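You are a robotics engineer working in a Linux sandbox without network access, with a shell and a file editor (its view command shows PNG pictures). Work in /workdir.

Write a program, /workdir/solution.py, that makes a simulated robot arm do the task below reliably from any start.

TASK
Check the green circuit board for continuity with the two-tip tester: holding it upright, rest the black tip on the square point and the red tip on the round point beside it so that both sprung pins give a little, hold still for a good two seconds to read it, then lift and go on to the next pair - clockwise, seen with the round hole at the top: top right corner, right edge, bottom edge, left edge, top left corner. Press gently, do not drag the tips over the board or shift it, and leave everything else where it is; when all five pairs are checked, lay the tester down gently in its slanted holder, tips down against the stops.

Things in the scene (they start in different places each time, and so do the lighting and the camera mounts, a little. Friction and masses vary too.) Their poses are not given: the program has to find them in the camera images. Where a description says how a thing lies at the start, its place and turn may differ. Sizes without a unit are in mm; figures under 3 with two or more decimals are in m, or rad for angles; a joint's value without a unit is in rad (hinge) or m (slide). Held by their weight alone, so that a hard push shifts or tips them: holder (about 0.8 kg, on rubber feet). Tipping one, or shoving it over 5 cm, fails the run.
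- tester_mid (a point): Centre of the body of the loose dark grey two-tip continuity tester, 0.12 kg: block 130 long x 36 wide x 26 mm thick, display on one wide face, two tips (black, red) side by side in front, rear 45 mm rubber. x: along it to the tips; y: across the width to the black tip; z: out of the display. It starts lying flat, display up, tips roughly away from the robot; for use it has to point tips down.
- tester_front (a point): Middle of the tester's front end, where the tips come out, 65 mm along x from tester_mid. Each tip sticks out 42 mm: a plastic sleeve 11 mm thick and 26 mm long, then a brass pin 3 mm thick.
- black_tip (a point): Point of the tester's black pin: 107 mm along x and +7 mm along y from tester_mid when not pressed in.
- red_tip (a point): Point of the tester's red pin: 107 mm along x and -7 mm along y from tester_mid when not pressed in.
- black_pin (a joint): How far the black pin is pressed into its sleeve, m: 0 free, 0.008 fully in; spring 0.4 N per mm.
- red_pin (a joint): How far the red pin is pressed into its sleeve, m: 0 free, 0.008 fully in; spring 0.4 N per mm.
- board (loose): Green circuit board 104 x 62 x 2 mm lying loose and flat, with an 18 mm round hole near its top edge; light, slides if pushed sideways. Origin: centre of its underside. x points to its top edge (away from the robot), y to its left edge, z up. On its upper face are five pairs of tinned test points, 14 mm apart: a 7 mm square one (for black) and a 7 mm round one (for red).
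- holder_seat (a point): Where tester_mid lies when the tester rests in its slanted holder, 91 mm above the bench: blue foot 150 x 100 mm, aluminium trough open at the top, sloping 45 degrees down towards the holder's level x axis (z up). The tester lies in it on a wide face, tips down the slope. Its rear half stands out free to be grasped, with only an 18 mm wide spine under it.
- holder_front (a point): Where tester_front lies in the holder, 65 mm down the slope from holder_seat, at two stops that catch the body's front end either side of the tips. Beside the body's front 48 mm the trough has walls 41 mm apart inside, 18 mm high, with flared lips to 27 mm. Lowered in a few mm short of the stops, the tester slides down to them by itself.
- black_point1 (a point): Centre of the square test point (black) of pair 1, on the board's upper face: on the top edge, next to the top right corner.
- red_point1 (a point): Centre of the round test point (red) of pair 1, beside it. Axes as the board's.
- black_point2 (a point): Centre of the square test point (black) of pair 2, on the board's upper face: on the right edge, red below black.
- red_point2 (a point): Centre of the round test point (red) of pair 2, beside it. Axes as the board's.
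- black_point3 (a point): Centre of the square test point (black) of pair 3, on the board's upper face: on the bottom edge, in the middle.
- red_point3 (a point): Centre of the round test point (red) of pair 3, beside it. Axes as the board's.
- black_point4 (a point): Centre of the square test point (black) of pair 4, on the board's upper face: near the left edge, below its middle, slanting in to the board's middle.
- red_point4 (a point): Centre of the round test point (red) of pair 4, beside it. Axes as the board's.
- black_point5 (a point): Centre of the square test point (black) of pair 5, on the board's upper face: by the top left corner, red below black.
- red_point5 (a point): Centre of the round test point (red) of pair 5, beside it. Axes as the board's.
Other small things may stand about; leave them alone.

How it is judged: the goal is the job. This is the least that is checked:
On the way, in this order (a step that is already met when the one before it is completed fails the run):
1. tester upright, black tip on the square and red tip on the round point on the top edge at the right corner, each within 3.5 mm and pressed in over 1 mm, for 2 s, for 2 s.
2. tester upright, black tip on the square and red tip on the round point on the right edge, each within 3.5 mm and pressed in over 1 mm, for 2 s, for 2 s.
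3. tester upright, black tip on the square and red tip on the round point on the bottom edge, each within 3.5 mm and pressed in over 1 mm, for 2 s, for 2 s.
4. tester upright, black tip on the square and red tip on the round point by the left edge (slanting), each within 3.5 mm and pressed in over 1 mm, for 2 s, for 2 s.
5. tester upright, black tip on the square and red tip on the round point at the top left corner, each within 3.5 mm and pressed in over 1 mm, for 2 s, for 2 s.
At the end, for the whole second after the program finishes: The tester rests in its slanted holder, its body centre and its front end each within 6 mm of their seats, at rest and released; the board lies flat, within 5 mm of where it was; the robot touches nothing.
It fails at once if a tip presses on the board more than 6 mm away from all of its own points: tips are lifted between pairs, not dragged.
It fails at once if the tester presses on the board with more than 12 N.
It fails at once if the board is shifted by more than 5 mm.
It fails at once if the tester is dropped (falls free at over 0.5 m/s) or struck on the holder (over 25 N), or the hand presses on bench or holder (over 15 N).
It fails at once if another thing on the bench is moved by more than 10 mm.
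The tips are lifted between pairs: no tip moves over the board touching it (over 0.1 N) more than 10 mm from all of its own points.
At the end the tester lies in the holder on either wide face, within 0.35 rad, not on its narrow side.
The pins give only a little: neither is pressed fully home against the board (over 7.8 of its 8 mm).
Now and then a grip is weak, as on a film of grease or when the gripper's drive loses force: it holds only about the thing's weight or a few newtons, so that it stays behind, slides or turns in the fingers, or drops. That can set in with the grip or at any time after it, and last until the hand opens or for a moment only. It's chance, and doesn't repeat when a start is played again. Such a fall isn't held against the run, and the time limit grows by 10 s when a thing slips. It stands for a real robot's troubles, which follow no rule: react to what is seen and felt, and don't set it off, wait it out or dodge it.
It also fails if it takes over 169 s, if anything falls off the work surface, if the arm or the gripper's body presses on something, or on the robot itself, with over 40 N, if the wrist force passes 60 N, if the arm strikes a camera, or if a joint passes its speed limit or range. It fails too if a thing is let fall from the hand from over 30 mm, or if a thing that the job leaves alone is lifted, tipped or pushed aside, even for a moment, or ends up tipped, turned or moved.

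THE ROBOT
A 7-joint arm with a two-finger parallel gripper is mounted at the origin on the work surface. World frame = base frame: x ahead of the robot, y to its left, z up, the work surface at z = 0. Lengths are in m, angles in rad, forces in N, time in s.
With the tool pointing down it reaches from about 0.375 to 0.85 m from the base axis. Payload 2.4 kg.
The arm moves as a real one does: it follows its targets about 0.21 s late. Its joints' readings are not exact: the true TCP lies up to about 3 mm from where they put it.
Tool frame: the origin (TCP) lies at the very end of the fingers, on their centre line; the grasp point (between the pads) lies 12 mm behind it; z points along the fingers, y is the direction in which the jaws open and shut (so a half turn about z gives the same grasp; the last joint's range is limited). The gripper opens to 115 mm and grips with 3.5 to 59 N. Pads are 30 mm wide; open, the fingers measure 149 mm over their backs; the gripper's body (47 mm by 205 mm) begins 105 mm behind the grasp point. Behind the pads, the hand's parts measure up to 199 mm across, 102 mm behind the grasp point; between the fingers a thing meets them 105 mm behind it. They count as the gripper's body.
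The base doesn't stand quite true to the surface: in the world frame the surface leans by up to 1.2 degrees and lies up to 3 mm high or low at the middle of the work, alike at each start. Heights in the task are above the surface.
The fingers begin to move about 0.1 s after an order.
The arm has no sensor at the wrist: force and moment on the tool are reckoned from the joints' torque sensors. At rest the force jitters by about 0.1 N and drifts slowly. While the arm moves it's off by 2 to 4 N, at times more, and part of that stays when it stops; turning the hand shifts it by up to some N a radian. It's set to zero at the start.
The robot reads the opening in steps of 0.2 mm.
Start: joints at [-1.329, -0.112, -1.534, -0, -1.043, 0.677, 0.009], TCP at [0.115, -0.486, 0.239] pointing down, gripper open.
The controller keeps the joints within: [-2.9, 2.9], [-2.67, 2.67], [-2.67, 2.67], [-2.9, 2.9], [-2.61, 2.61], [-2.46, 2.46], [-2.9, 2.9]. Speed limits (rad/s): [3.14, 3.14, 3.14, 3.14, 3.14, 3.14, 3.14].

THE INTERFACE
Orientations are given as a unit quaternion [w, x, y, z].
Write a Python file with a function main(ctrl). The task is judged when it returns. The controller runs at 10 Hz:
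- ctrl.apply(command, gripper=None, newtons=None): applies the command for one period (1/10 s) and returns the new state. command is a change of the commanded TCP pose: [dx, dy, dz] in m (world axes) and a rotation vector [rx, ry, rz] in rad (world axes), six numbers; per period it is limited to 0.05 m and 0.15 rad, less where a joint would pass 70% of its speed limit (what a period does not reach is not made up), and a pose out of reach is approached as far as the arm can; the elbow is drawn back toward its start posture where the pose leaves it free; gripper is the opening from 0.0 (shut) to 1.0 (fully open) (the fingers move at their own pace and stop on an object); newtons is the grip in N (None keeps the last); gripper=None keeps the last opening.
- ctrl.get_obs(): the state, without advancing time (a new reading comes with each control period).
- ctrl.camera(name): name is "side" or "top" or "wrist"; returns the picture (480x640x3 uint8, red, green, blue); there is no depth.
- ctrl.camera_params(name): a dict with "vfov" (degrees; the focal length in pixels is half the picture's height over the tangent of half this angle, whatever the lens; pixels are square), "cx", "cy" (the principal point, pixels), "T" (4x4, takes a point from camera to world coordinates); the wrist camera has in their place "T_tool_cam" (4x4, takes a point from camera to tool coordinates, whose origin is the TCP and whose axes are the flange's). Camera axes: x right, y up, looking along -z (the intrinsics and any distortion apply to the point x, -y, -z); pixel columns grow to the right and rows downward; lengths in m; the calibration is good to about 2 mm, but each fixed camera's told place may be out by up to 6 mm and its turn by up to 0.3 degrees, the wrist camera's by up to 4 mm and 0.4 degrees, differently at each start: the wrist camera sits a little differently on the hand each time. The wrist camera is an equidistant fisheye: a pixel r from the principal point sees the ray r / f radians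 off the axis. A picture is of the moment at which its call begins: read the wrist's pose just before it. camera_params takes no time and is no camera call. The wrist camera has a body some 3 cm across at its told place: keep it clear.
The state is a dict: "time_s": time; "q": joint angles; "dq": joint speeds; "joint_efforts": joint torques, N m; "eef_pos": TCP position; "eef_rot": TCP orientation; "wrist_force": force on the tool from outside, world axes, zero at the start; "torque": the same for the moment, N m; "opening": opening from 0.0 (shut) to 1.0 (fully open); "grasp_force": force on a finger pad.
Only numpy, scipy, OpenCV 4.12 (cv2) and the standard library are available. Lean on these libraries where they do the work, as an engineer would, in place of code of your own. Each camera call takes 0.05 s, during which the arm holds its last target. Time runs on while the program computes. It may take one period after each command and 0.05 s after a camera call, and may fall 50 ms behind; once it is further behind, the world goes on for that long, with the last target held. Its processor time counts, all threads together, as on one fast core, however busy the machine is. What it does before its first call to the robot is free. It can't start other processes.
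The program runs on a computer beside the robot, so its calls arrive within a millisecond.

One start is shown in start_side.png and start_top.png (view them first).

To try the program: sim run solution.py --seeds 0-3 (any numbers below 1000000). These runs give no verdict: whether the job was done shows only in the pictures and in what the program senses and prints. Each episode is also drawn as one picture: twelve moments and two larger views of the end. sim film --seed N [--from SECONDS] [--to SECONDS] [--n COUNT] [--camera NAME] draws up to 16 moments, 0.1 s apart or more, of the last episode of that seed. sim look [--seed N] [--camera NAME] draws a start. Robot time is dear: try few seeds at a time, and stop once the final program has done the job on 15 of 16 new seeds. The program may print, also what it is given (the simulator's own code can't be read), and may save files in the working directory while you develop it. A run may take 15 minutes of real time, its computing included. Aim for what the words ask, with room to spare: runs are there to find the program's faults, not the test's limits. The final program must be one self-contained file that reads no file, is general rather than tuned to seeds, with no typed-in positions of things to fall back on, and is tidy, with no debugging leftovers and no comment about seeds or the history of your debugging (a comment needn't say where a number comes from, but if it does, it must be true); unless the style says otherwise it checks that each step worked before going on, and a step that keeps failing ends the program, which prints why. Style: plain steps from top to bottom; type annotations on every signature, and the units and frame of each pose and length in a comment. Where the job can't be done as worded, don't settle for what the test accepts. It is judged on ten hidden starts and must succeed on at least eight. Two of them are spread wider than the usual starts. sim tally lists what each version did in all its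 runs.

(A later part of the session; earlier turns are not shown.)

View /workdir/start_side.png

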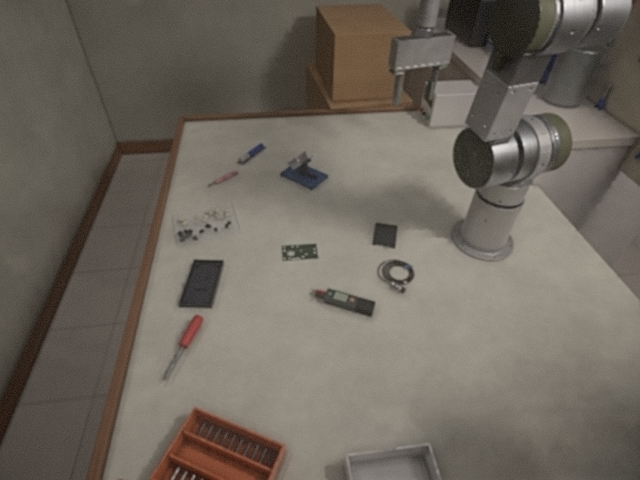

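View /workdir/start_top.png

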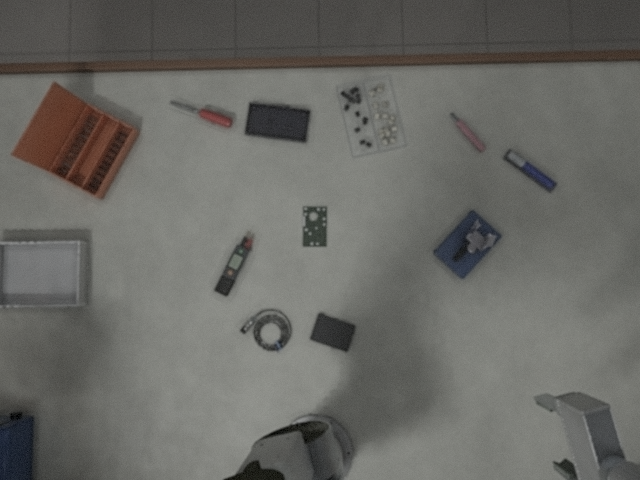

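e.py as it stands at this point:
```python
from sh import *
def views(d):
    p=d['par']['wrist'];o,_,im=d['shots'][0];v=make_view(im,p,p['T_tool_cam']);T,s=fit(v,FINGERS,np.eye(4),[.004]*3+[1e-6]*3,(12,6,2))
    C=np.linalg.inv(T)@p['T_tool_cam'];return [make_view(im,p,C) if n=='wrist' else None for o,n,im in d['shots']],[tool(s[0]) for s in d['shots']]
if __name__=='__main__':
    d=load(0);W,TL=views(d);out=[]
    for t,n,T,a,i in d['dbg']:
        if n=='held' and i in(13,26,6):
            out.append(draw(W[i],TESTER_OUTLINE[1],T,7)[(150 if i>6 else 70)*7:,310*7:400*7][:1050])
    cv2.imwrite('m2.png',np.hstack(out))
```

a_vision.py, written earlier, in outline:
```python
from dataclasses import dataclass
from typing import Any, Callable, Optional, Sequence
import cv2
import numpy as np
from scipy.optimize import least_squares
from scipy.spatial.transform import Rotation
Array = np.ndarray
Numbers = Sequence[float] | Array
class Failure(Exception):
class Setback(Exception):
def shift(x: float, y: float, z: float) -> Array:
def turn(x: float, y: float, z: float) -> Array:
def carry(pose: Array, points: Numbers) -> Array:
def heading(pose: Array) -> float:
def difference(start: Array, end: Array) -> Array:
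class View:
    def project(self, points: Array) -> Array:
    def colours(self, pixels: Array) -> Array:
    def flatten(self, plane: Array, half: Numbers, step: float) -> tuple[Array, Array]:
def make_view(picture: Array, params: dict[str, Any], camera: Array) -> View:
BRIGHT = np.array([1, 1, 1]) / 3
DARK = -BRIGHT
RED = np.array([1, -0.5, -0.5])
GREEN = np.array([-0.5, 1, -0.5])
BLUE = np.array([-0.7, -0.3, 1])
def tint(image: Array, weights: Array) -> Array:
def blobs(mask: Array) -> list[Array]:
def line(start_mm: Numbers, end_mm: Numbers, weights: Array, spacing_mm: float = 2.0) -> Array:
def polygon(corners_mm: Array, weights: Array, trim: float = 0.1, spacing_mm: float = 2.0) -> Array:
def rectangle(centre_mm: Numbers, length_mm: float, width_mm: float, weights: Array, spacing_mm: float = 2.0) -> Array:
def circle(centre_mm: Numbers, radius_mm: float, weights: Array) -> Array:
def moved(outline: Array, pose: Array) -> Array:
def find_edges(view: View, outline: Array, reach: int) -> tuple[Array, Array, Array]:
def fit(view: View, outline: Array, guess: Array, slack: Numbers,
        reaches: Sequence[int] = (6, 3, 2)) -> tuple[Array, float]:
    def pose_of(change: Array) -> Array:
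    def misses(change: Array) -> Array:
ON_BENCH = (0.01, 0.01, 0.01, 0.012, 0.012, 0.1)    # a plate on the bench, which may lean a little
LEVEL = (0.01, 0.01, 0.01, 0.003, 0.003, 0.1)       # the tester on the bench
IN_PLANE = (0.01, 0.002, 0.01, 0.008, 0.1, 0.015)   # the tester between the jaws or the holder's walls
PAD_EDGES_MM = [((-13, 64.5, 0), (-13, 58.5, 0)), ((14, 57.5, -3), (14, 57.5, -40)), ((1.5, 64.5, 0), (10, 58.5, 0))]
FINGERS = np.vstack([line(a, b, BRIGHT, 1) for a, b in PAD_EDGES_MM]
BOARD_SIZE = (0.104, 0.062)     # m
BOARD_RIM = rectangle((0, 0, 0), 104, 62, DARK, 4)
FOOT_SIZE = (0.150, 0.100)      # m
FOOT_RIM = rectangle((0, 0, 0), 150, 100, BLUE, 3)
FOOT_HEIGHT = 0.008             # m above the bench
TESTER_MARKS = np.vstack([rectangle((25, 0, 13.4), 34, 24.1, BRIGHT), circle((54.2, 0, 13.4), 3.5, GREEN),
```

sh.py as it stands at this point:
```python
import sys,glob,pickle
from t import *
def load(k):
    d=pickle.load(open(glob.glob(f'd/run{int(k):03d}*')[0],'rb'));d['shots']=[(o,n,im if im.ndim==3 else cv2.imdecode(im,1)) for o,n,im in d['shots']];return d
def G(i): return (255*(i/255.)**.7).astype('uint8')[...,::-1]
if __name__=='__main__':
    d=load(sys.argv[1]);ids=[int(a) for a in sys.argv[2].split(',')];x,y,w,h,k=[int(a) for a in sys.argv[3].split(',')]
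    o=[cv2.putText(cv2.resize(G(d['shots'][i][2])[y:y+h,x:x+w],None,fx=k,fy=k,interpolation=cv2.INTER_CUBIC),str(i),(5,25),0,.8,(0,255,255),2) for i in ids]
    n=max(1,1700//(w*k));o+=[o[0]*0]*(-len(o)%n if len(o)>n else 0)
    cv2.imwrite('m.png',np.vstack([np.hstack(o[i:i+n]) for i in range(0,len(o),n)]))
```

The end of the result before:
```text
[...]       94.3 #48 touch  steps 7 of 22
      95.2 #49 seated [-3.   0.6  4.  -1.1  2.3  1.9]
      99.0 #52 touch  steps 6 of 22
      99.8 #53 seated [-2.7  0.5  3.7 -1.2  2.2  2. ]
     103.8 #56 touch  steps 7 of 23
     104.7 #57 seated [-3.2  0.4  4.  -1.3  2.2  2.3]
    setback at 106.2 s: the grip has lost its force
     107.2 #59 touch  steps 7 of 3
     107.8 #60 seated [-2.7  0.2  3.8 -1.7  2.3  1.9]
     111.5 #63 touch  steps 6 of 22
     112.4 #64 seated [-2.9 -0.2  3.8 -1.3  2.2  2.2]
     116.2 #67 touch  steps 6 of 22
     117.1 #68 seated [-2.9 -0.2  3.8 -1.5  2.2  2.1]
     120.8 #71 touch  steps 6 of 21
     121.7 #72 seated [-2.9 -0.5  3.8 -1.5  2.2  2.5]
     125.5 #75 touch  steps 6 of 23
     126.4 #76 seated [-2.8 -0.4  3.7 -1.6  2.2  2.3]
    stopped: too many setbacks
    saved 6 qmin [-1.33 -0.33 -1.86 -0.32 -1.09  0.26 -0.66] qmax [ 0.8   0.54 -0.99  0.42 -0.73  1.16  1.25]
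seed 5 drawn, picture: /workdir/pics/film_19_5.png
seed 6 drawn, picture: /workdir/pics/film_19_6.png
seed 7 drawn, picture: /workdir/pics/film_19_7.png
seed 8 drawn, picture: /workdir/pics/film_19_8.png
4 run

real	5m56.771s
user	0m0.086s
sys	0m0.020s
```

```bash
cd /workdir; cat > e3.py <<'E'
from e import *
for k,t0 in((3,12.4),(6,26.6),(6,105.2),(5,124.5),(5,136.5)):
    L=load(k)['log'];print(k,[(round(l[0]['time_s'],1),round(l[0]['opening']*115,1),round(l[0]['grasp_force'],1)) for l in L if t0<l[0]['time_s']<t0+2.4])
for k in (3,4,5,6):
  L=load(k)['log'];i=0;print('run',k)
  while i<len(L):
    if abs(L[i][1][2]+.0006)<1e-9:
        j=i
        while abs(L[j][1][2]+.0006)<1e-9:j+=1
        print('z ',' '.join(f"{(l[0]['eef_pos'][2]-L[j+10][0]['eef_pos'][2])*1e3:5.1f}" for l in L[i:j+4]+L[j+10:j+26:7]))
        print('F ',' '.join(f"{l[0]['wrist_force'][2]-L[i+5][0]['wrist_force'][2]:5.1f}" for l in L[i:j+4]+L[j+10:j+26:7]))
        i=j
    i+=1
E
python3 e3.py
```

```bash
cd /workdir; cat > e4.py <<'E'
from e import *
import a_vision as A
for gam in (1,1.6,2.2):
  print('gamma',gam)
  for k in (0,3,4,5,6):
    d=load(k);W,TL=views(d);o=[];B=[]
    def g(i):
        im=255*(d['shots'][i][2]/255.)**gam;return make_view(im,d['par']['wrist'],W[i].camera)
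    ts=[t for t,n,T,a,i in d['dbg'] if n=='board'][1:]
    for t,n,T,a,i in d['dbg']:
        if n=='held' and ts[0]-6.5<t<ts[-1]+9.5 and T[2,0]>.7:
            G_,s=fit(g(i),TESTER_MARKS,T,IN_PLANE);o.append(G_[2,3]*1e3)
    print(k,np.round(o,1))
E
python3 e4.py; python3 sh.py 4 13,16,18,19,22,25 300,150,110,130,5
```

View /workdir/m.png

```text
3 [(12.5, 62.0, 0.0), (12.6, 62.0, 0.0), (12.7, 54.4, 0.0), (12.8, 42.6, 0.0), (12.9, 35.6, 50.0), (13.0, 35.6, 50.0), (13.1, 35.9, 5.8), (13.2, 35.9, 5.5), (13.3, 35.9, 5.5), (13.4, 35.9, 5.5), (13.5, 35.9, 5.5), (13.7, 35.9, 5.5), (13.8, 35.9, 5.5), (13.9, 35.9, 5.5), (14.0, 43.5, 0.0), (14.1, 55.3, 0.0), (14.2, 61.2, 0.0), (14.3, 61.9, 0.0), (14.4, 62.0, 0.0), (14.5, 62.0, 0.0), (14.6, 62.0, 0.0), (14.7, 62.0, 0.0), (14.8, 62.0, 0.0)]
6 [(26.7, 62.0, 0.0), (26.8, 54.4, 0.0), (26.9, 42.6, 0.0), (27.0, 35.6, 49.9), (27.1, 35.6, 49.9), (27.2, 35.6, 49.9), (27.4, 35.6, 49.9), (27.4, 35.6, 49.9), (27.6, 35.6, 49.9), (27.6, 35.6, 49.9), (27.8, 35.7, 28.1), (27.9, 35.9, 9.8), (27.9, 35.9, 9.6), (28.1, 35.9, 9.6), (28.1, 35.9, 9.6), (28.2, 35.9, 9.6), (28.4, 35.9, 9.6), (28.5, 35.9, 9.6), (28.6, 35.9, 9.6), (28.7, 35.9, 9.6), (28.8, 35.9, 9.6), (28.9, 35.9, 9.6)]
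6 [(105.3, 62.0, 0.0), (105.4, 62.0, 0.0), (105.5, 62.0, 0.0), (105.6, 62.0, 0.0), (105.7, 62.0, 0.0), (105.8, 54.4, 0.0), (105.9, 42.6, 0.0), (106.0, 35.6, 50.0), (106.1, 35.6, 50.0), (106.2, 35.9, 9.3), (106.3, 35.9, 8.8), (106.5, 35.9, 8.8), (106.5, 35.9, 8.8), (106.7, 35.9, 8.8), (106.8, 35.9, 8.8), (106.9, 35.9, 8.8), (107.0, 35.9, 8.8), (107.1, 35.9, 8.8), (107.2, 35.9, 8.8), (107.3, 35.9, 8.8), (107.4, 43.5, 0.0), (107.5, 55.3, 0.0), (107.6, 61.2, 0.0)]
5 [(124.5, 62.0, 0.0), (124.6, 62.0, 0.0), (124.7, 62.0, 0.0), (124.8, 54.4, 0.0), (124.9, 42.6, 0.0), (125.0, 35.6, 50.0), (125.1, 35.6, 50.0), (125.3, 35.7, 16.7), (125.4, 35.7, 16.4), (125.5, 35.7, 16.4), (125.6, 35.7, 16.4), (125.7, 35.6, 50.0), (125.8, 35.6, 50.0), (125.9, 35.6, 50.0), (126.0, 35.6, 50.0), (126.1, 35.6, 50.0), (126.2, 35.6, 50.0), (126.3, 35.6, 50.0), (126.5, 35.6, 50.0), (126.6, 35.6, 50.0), (126.7, 35.6, 50.0), (126.8, 35.6, 50.0), (126.9, 35.6, 50.0)]
5 [(136.5, 42.6, 0.0), (136.6, 35.6, 50.0), (136.7, 35.6, 50.0), (136.9, 35.6, 50.0), (137.0, 35.6, 50.0), (137.1, 35.6, 50.0), (137.2, 35.6, 50.0), (137.3, 35.6, 50.0), (137.4, 35.6, 50.0), (137.5, 35.6, 50.0), (137.6, 35.6, 50.0), (137.7, 35.6, 50.0), (137.8, 35.6, 50.0), (137.9, 35.6, 50.0), (138.0, 35.6, 50.0), (138.1, 35.9, 13.4), (138.2, 35.9, 12.5)]
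run 3
z   14.0  13.2  11.7  10.7   9.9   9.2   8.5   7.9   7.3   6.6   6.0   5.4   4.8   4.3   3.8   3.3   2.7   2.2   1.6   1.0   0.5   0.4   0.3   0.0  -0.1  -0.1
F    0.2   0.7   0.4   0.4   0.1   0.0   0.1  -0.2  -0.2  -0.1  -0.0  -0.1   0.1   0.5   0.9   1.2   1.5   2.0   2.4   2.9   3.2   3.3   3.3   3.7   3.8   3.5
z   11.2   9.9   9.0   8.3   7.7   7.0   6.4   5.8   5.1   4.6   4.1   3.5   2.9   2.3   1.7   1.1   0.7   0.5   0.4   0.0  -0.3   0.3
F    0.2   0.1   0.0  -0.1  -0.1   0.0   0.0  -0.0   0.4   0.5   0.9   1.3   1.6   2.0   2.7   2.9   3.2   3.5   3.5   3.7   3.7   3.1
z   11.6   9.9   9.0   8.2   7.5   6.8   6.2   5.6   4.9   4.4   3.9   3.3   2.8   2.2   1.6   1.0   0.6   0.4   0.3   0.0  -0.1  -0.3
F   -0.3  -0.2  -0.2  -0.1  -0.1   0.0  -0.0  -0.1   0.2   0.7   1.0   1.2   1.6   2.0   2.4   3.0   3.2   3.3   3.4   3.6   3.7   3.7
z   13.4  12.5  10.7   9.4   8.5   7.6   6.9   6.3   5.6   5.0   4.4   3.9   3.4   2.8   2.2   1.7   1.1   0.6   0.5   0.4   0.0  -0.2  -0.2
F   -0.1   0.1  -0.6  -0.3   0.2   0.0   0.2   0.3   0.4   0.4   0.5   0.8   1.3   1.6   2.2   2.6   3.1   3.3   3.4   3.4   3.7   3.9   3.9
z   12.5  11.2  10.3   9.7   9.0   8.4   7.8   7.1   6.5   5.9   5.3   4.7   4.1   3.6   3.1   2.5   2.0   1.4   0.8   0.4   0.2   0.1   0.0  -0.3  -0.3
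F    0.6   0.4   0.3   0.2   0.1   0.0   0.2   0.1  -0.0  -0.1  -0.0  -0.1   0.2   0.4   0.8   1.3   1.5   2.2   2.6   2.7   2.9   3.0   3.0   3.3   3.2
run 4
z   11.7  10.5   9.8   9.1   8.5   7.9   7.3   6.8   6.3   5.7   5.2   4.6   4.0   3.4   2.8   2.2   1.6   1.0   0.6   0.4   0.3   0.0  -0.1  -0.2
F   -0.2   0.1  -0.1  -0.0  -0.0   0.0   0.2   0.7   1.0   1.3   2.0   2.6   2.9   3.2   3.6   3.9   4.5   4.9   5.1   5.0   4.9   5.3   5.3   5.3
z   12.5  10.4   8.9   7.9   7.2   6.6   5.9   5.3   4.7   4.1   3.5   2.9   2.3   1.7   1.1   0.7   0.5   0.4   0.0  -0.1   0.1
F   -0.4  -0.7  -0.3  -0.5  -0.4   0.0   0.4   0.8   1.2   1.9   2.2   2.8   3.1   3.6   3.9   4.2   4.4   4.5   4.4   4.0   3.6
z   12.6  11.9  11.4  10.7   9.3   8.2   7.5   6.9   6.3   5.7   5.1   4.5   3.9   3.3   2.7   2.1   1.5   0.9   0.5   0.3   0.2   0.0  -0.1  -0.1
F   -0.4  -0.2  -0.3  -0.0  -0.3   0.0   0.4   0.7   1.0   1.2   1.5   1.9   2.3   2.8   3.1   3.5   3.9   4.3   4.9   4.9   5.1   5.0   5.1   5.4
z   11.1   9.5   8.4   7.7   7.0   6.4   5.8   5.3   4.7   4.1   3.5   2.9   2.2   1.6   1.0   0.5   0.4   0.3   0.0  -0.1  -0.1
F    0.5   0.2   0.1   0.0   0.1   0.0   0.5   1.0   1.3   1.9   2.4   2.8   3.3   3.8   4.5   4.8   5.0   5.1   5.2   5.3   5.2
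z   10.4   8.9   8.0   7.3   6.7   6.0   5.4   4.9   4.3   3.7   3.1   2.5   1.8   1.3   0.8   0.4   0.3   0.2   0.0  -0.1  -0.1
F    0.5   0.2   0.4   0.4   0.2   0.0   0.3   0.9   1.2   1.8   2.2   2.6   3.0   3.6   4.0   4.2   4.2   4.2   4.5   4.4   4.2
run 5
z   13.1  12.9  12.2  10.4   9.2   8.4   7.5   6.9   6.3   5.7   5.4   4.9   4.0   3.5   3.0   2.4   1.8   1.2   0.7   0.5   0.4   0.0  -0.2  -0.3
F   -0.5  -0.7  -0.5  -1.0  -0.3   0.0  -0.1  -0.2  -0.4  -0.2   0.3   0.8   1.3   1.8   2.3   2.5   3.0   3.5   3.7   3.9   3.9   4.3   4.4   4.4
z   12.5  11.3  10.5   9.8   9.1   8.5   7.9   7.3   6.8   6.2   5.6   5.0   4.5   3.9   3.4   3.0   2.5   2.0   1.4   0.9   0.4   0.3   0.0  -0.1  -0.2
F   -0.3  -0.2  -0.3  -0.2  -0.3   0.0   0.3   0.7   1.2   1.8   2.2   2.6   3.1   3.0   3.0   3.5   4.0   4.2   4.8   5.4   5.8   6.0   9.8  12.5  13.8
z   13.1  12.6  12.3  11.9  10.4   9.3   8.3   7.5   6.9   6.3   5.7   5.2   4.7   4.2   3.7   3.3   2.9   2.5   2.0   1.1   0.8   0.6   0.0  -0.1  -0.2
F    0.2   0.3   0.2   0.4   0.0   0.0   0.3   0.9   1.2   1.6   1.8   2.1   2.3   2.8   3.0   3.4   3.7   4.0   4.7   5.3   5.7   5.7   6.2   5.9   6.0
z   12.8  11.8   9.8   8.3   7.3   6.6   6.1   5.6   5.0   4.3   3.7   3.1   2.5   1.9   1.3   0.8   0.7   0.6   0.0  -0.2   0.4
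F    0.0   0.6   0.1  -0.3  -0.1   0.0   0.4   0.8   1.2   1.8   2.0   2.6   3.1   3.7   3.8   3.8   4.1   4.1   4.3   4.8   3.9
z   10.5   7.9   6.8   6.0   5.5   4.9   4.1   3.5   2.9   2.3   1.6   1.0   0.6   0.4   0.3   0.0  -0.4  -0.0
F   -2.2  -1.5  -1.4  -0.9  -0.4   0.0   0.4   0.8   1.5   2.1   2.5   2.8   3.1   3.2   3.1   2.9   3.4   2.8
run 6
z   12.3  11.1  10.4   9.7   9.1   8.5   7.9   7.3   6.7   6.1   5.5   4.9   4.4   3.9   3.4   2.8   2.2   1.7   1.1   0.7   0.5   0.4   0.0  -0.1  -0.2
F   -0.1  -0.0  -0.2  -0.1  -0.3   0.0  -0.2   0.1   0.3   0.0   0.0   0.2   0.5   0.8   1.2   1.6   2.1   2.6   3.0   3.4   3.5   3.5   3.7   3.7   3.8
z   13.3  12.4  11.7  10.7   9.8   9.1   8.5   7.9   7.2   6.4   5.8   5.2   4.6   4.0   3.5   2.9   2.3   1.7   1.1   0.7   0.5   0.4   0.0  -0.1  -0.1
F   -0.1  -0.4  -0.1   0.1  -0.1   0.0  -0.3  -0.2  -0.2  -0.5  -0.2  -0.3   0.1   0.5   0.9   1.3   1.9   2.5   2.8   3.2   3.4   3.4   3.8   3.7   3.7
z   12.5  10.8   9.3   8.3   7.5   6.8   6.2   5.6   5.0   4.4   3.9   3.3   2.7   2.1   1.5   0.9   0.5   0.3   0.2   0.0  -0.0  -0.1
F    0.3   0.0  -0.2  -0.2  -0.1   0.0  -0.5  -0.5  -0.1   0.4   0.6   1.0   1.7   2.0   2.3   2.7   3.0   3.2   3.2   3.4   3.5   3.5
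z   13.1  11.0   9.6   8.8   8.0   7.4   6.8   6.2   5.5   4.9   4.3   3.8   3.2   2.7   2.1   1.5   0.9   0.5   0.3   0.2   0.0  -0.1  -0.1
F   -0.1  -0.4  -0.3  -0.3  -0.1   0.0   0.1   0.1   0.0   0.1   0.3   0.6   0.9   1.7   2.3   2.5   2.8   3.1   3.3   3.4   3.5   3.5   3.4
z   13.3  12.0  11.2  10.5   9.9   9.3   8.7   8.1   7.5   6.9   6.4   5.8   5.2   4.6   3.9   3.4   2.9   2.3   1.7   1.1   0.7   0.5   0.3   0.0  -0.1  -0.2
F   -0.4  -0.0   0.2   0.4   0.1   0.0   0.0   0.0   0.0   0.0   0.2   0.2   0.3   0.3   0.6   1.0   1.7   2.1   2.7   3.2   3.5   3.7   3.9   4.0   4.1   4.1
```

```text
gamma 1
0 [-2.8 -2.6 -2.2 -2.4 -2.7 -2.2 -2.5 -2.9 -2.8 -2.8 -2.8 -2.2 -2.3 -2.4 -2.9 -2.7 -2.9]
3 [ 0.   0.3 -0.1  0.1 -0.4  0.1  0.2 -0.6  0.1 -0.5 -0.4 -0.7 -0.4 -0.  -0.3 -0.  -0.4 -0.2 -0.3 -0.4 -0.9  0.1]
4 [-1.  -1.7 -1.9 -4.5 -3.7 -3.2 -3.2 -2.3 -2.1 -2.1 -3.2 -2.8 -2.9 -2.4 -2.4 -2.2 -2.6 -2.1 -2.5 -2.3 -2.7 -1.5]
5 [-0.7 -1.  -0.7 -1.1 -1.  -1.3 -1.3 -1.4 -2.6 -2.8 -2.5 -1.4 -1.3 -1.2 -2.4 -2.1 -2.  -2.  -1.5 -2.7 -3.  -2.2 -1. ]
6 [ 0.1 -0.4  0.2  0.7  1.3 -0.2  0.1 -0.1  0.5  1.1  0.6 -0.4 -0.7  0.2  0.8  0.5  0.6  0.4  0.3  0.6  1.7  0.6 -0.1  0.1]
gamma 1.6
0 [-1.9 -1.1 -1.1 -1.6 -2.  -1.3 -1.8 -2.  -1.7 -1.6 -1.7 -1.6 -1.5 -1.4 -1.3 -1.6 -2. ]
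3 [0.7 1.  1.6 2.  1.5 2.  1.2 0.7 0.8 0.5 1.2 1.4 0.9 0.9 1.2 0.9 0.6 0.8 1.  0.5 0.8 0.7]
4 [-0.4 -0.7 -1.4 -3.5 -2.8 -2.9 -2.8 -1.3 -1.2 -0.9 -2.6 -3.3 -2.4 -1.7 -1.8 -1.5 -1.4 -1.2 -1.3 -1.6 -2.1 -0.6]
5 [ 0.2 -0.1  0.5  0.4  0.1 -0.3 -0.6 -0.5 -2.  -2.3 -1.8  0.  -0.5  0.1 -1.3 -1.8 -1.3 -0.4 -1.3 -1.2 -1.9 -1.2  0.9]
6 [1.8 1.3 2.  1.9 2.8 1.2 1.4 1.1 1.5 2.3 2.  1.1 1.5 1.6 1.8 1.4 1.6 2.1 1.2 1.9 2.7 2.7 2.1 2.1]
gamma 2.2
0 [-1.2  0.4 -0.8 -0.9 -1.2 -1.  -1.6 -1.1 -1.4 -1.2 -1.3 -1.3 -1.2 -1.5 -0.8 -1.1 -1.8]
3 [1.1 1.5 2.3 2.6 1.5 2.8 1.3 1.  1.  0.8 1.5 1.4 1.3 1.4 1.6 1.4 0.8 1.2 1.5 0.7 0.8 1.2]
4 [ 0.3 -0.1 -0.8 -3.3 -2.4 -2.7 -2.3 -0.4 -0.9 -0.3 -2.4 -2.4 -2.3 -1.3 -1.5 -0.9 -0.9 -0.9 -1.  -0.9 -1.8  0.3]
5 [ 1.   0.8  1.6  0.9  1.   0.5 -0.2  0.2 -1.2 -2.  -1.4  0.6 -0.   0.8 -0.8 -1.5 -0.8 -0.1 -0.5 -0.8 -1.4 -0.7  1.7]
6 [3.3 2.6 3.2 3.  4.  1.8 2.5 2.  2.3 2.8 2.5 2.3 2.4 2.3 2.2 2.3 2.1 2.5 1.8 2.4 3.2 3.5 3.4 3.6]
```

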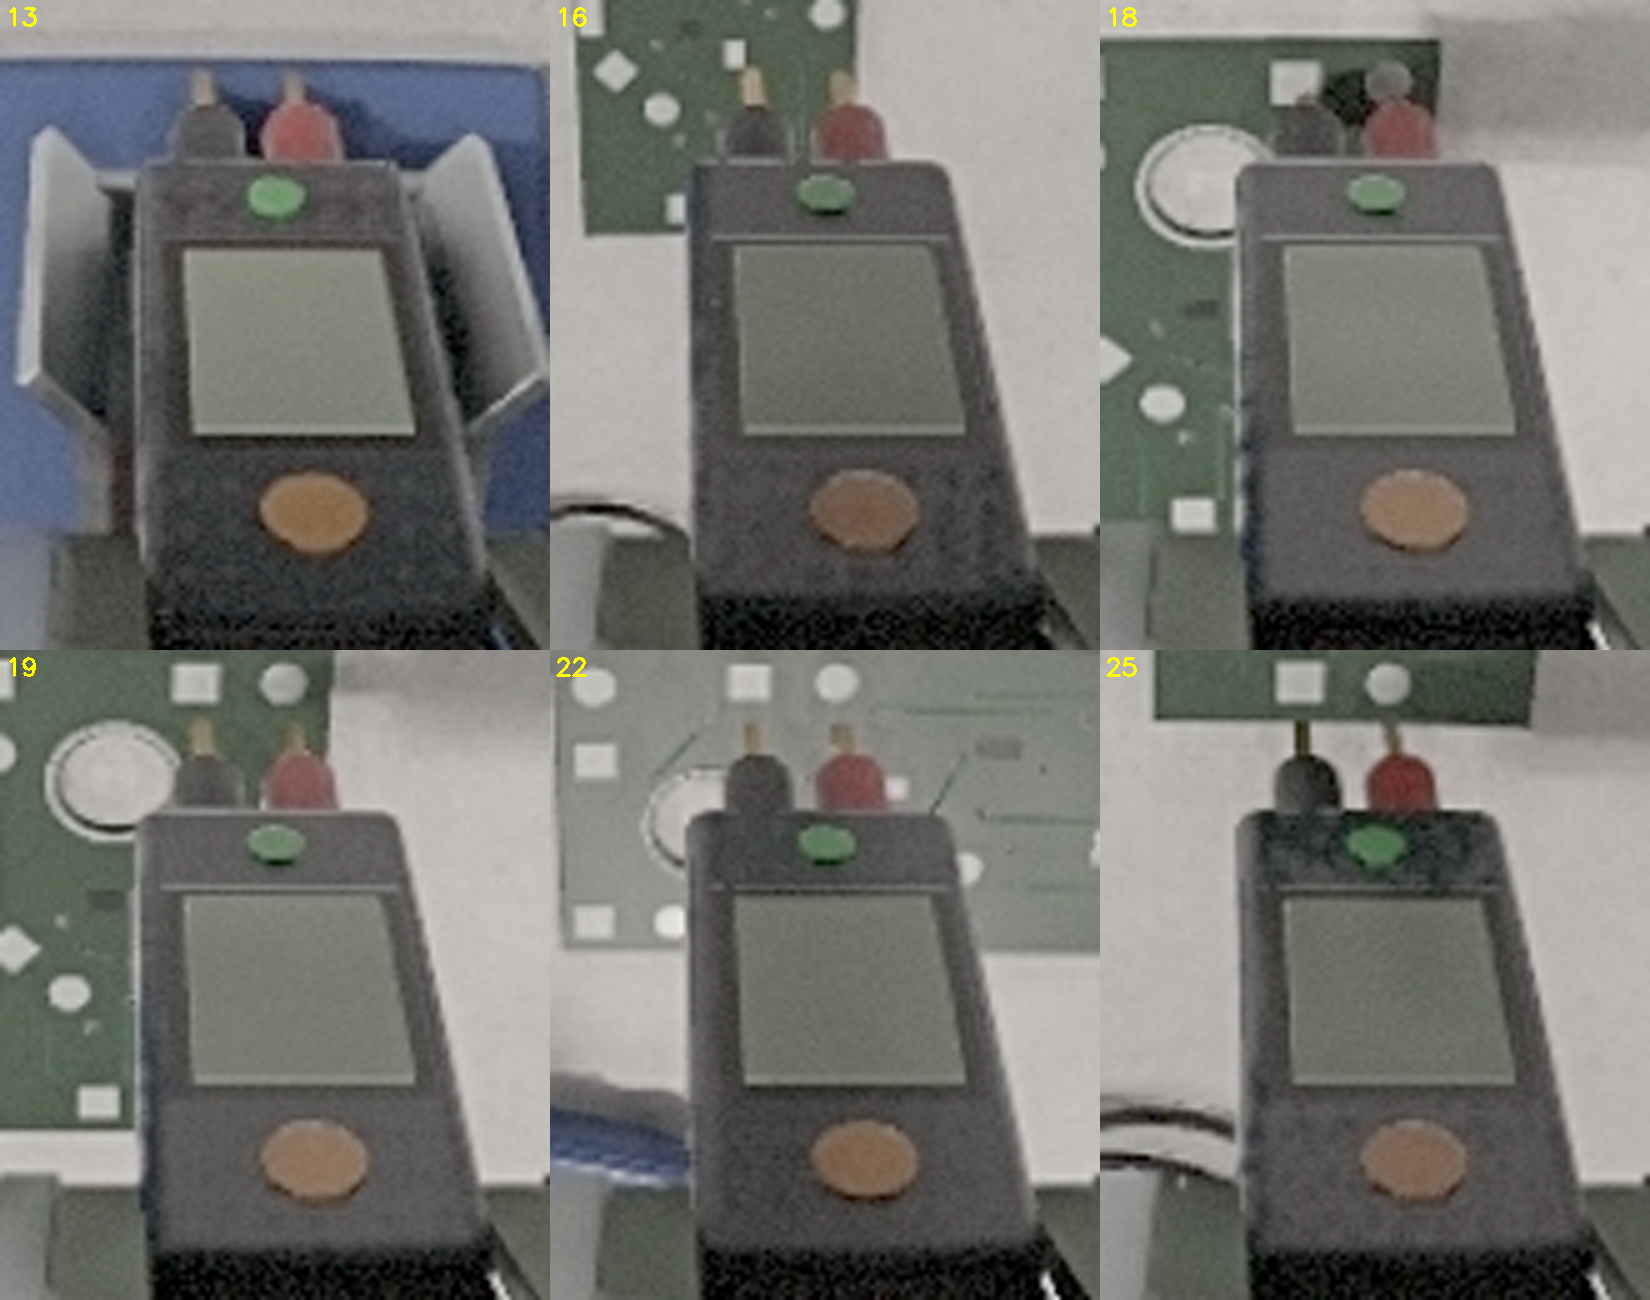

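```bash
cd /workdir; cat > e5.py <<'E'
from e import *
for k in (3,4,5,6):
  d=load(k);L=d['log'];W,TL=views(d);i=0
  B0,pp=[(T,a[0]) for t,n,T,a,_ in d['dbg'] if n=='board'][0];pp=pp.reshape(5,3);print('run',k,S(B0));m=0
  Hs=[(t,T) for t,n,T,a,_ in d['dbg'] if n=='held'];H=None
  while i<len(L):
    if abs(L[i][1][2]+.0006)<1e-9:
        j=i
        while abs(L[j][1][2]+.0006)<1e-9:j+=1
        t=L[i][0]['time_s'];Hn=[T for tt,T in Hs if tt<t][-1]
        if H is None:
            H=Hn.copy();a=np.pi/2-np.arcsin(abs(H[0,0]))if 0 else np.arcsin(abs(H[0,0]));ray=carry(H,TIPS)-W[0].camera[:3,3];ray/=ray[2];H[:3,3]+=ray*(.021*np.cos(a)-.018-H[2,3])
        B=[T for tt,n,T,a,_ in d['dbg'] if n=='board' and tt<t][-1]
        z=np.array([carry(tool(l[0])@H,TIPS)[2] for l in L[i:j+2]]);F=np.array([l[0]['wrist_force'][2] for l in L[i:j+2]])
        cs=np.arange(-.01,.015,.0001);c=cs[np.argmin([np.var(F-800*np.maximum(c-z,0)) for c in cs])]
        P=np.r_[pp[m,:2]/1e3,0];m+=1
        print('  felt %.1f survey %.1f hover %.1f  heldvis %.1f  final depth %.1f'%(c*1e3,carry(B0,P)[2]*1e3,carry(B,P)[2]*1e3,(Hn[2,3]-H[2,3])*1e3,(c-carry(tool(L[j+20][0])@H,TIPS)[2])*1e3),S(B))
        i=j
    i+=1
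  for gam in (1,):
    H0=[T for t,n,T,a,i in d['dbg'] if n=='seat'][0]@np.linalg.inv(shift(-0.0048, 0, 0.083) @ turn(0, np.pi / 4, 0))
    i=[i for i in (2,3) if np.linalg.norm(TL[i][:2,3]-H0[:2,3])<.08][0]
    Hl=shift(*H0[:3,3])@turn(0,0,heading(H0));G_,s=fit(W[i],FOOT_RIM,np.linalg.inv(TL[i])@Hl,(.01,.01,.01,1e-5,1e-5,.1));Hl=TL[i]@G_;print('  holder',S(H0),S(Hl))
    for t,n,T,a,i in [x for x in d['dbg'] if x[1]=='seated'][:3]: print('   seated',S(np.linalg.inv(Hl@shift(-0.0048, 0, 0.083) @ turn(0, np.pi / 4, 0))@H0@shift(-0.0048, 0, 0.083) @ turn(0, np.pi / 4, 0)@T))
E
python3 e5.py
```

```text
Traceback (most recent call last):
  File "/workdir/e5.py", line 4, in <module>
    B0,pp=[(T,a[0]) for t,n,T,a,_ in d['dbg'] if n=='board'][0];pp=pp.reshape(5,3);print('run',k,S(B0));m=0
              ~^^^
IndexError: tuple index out of range
```

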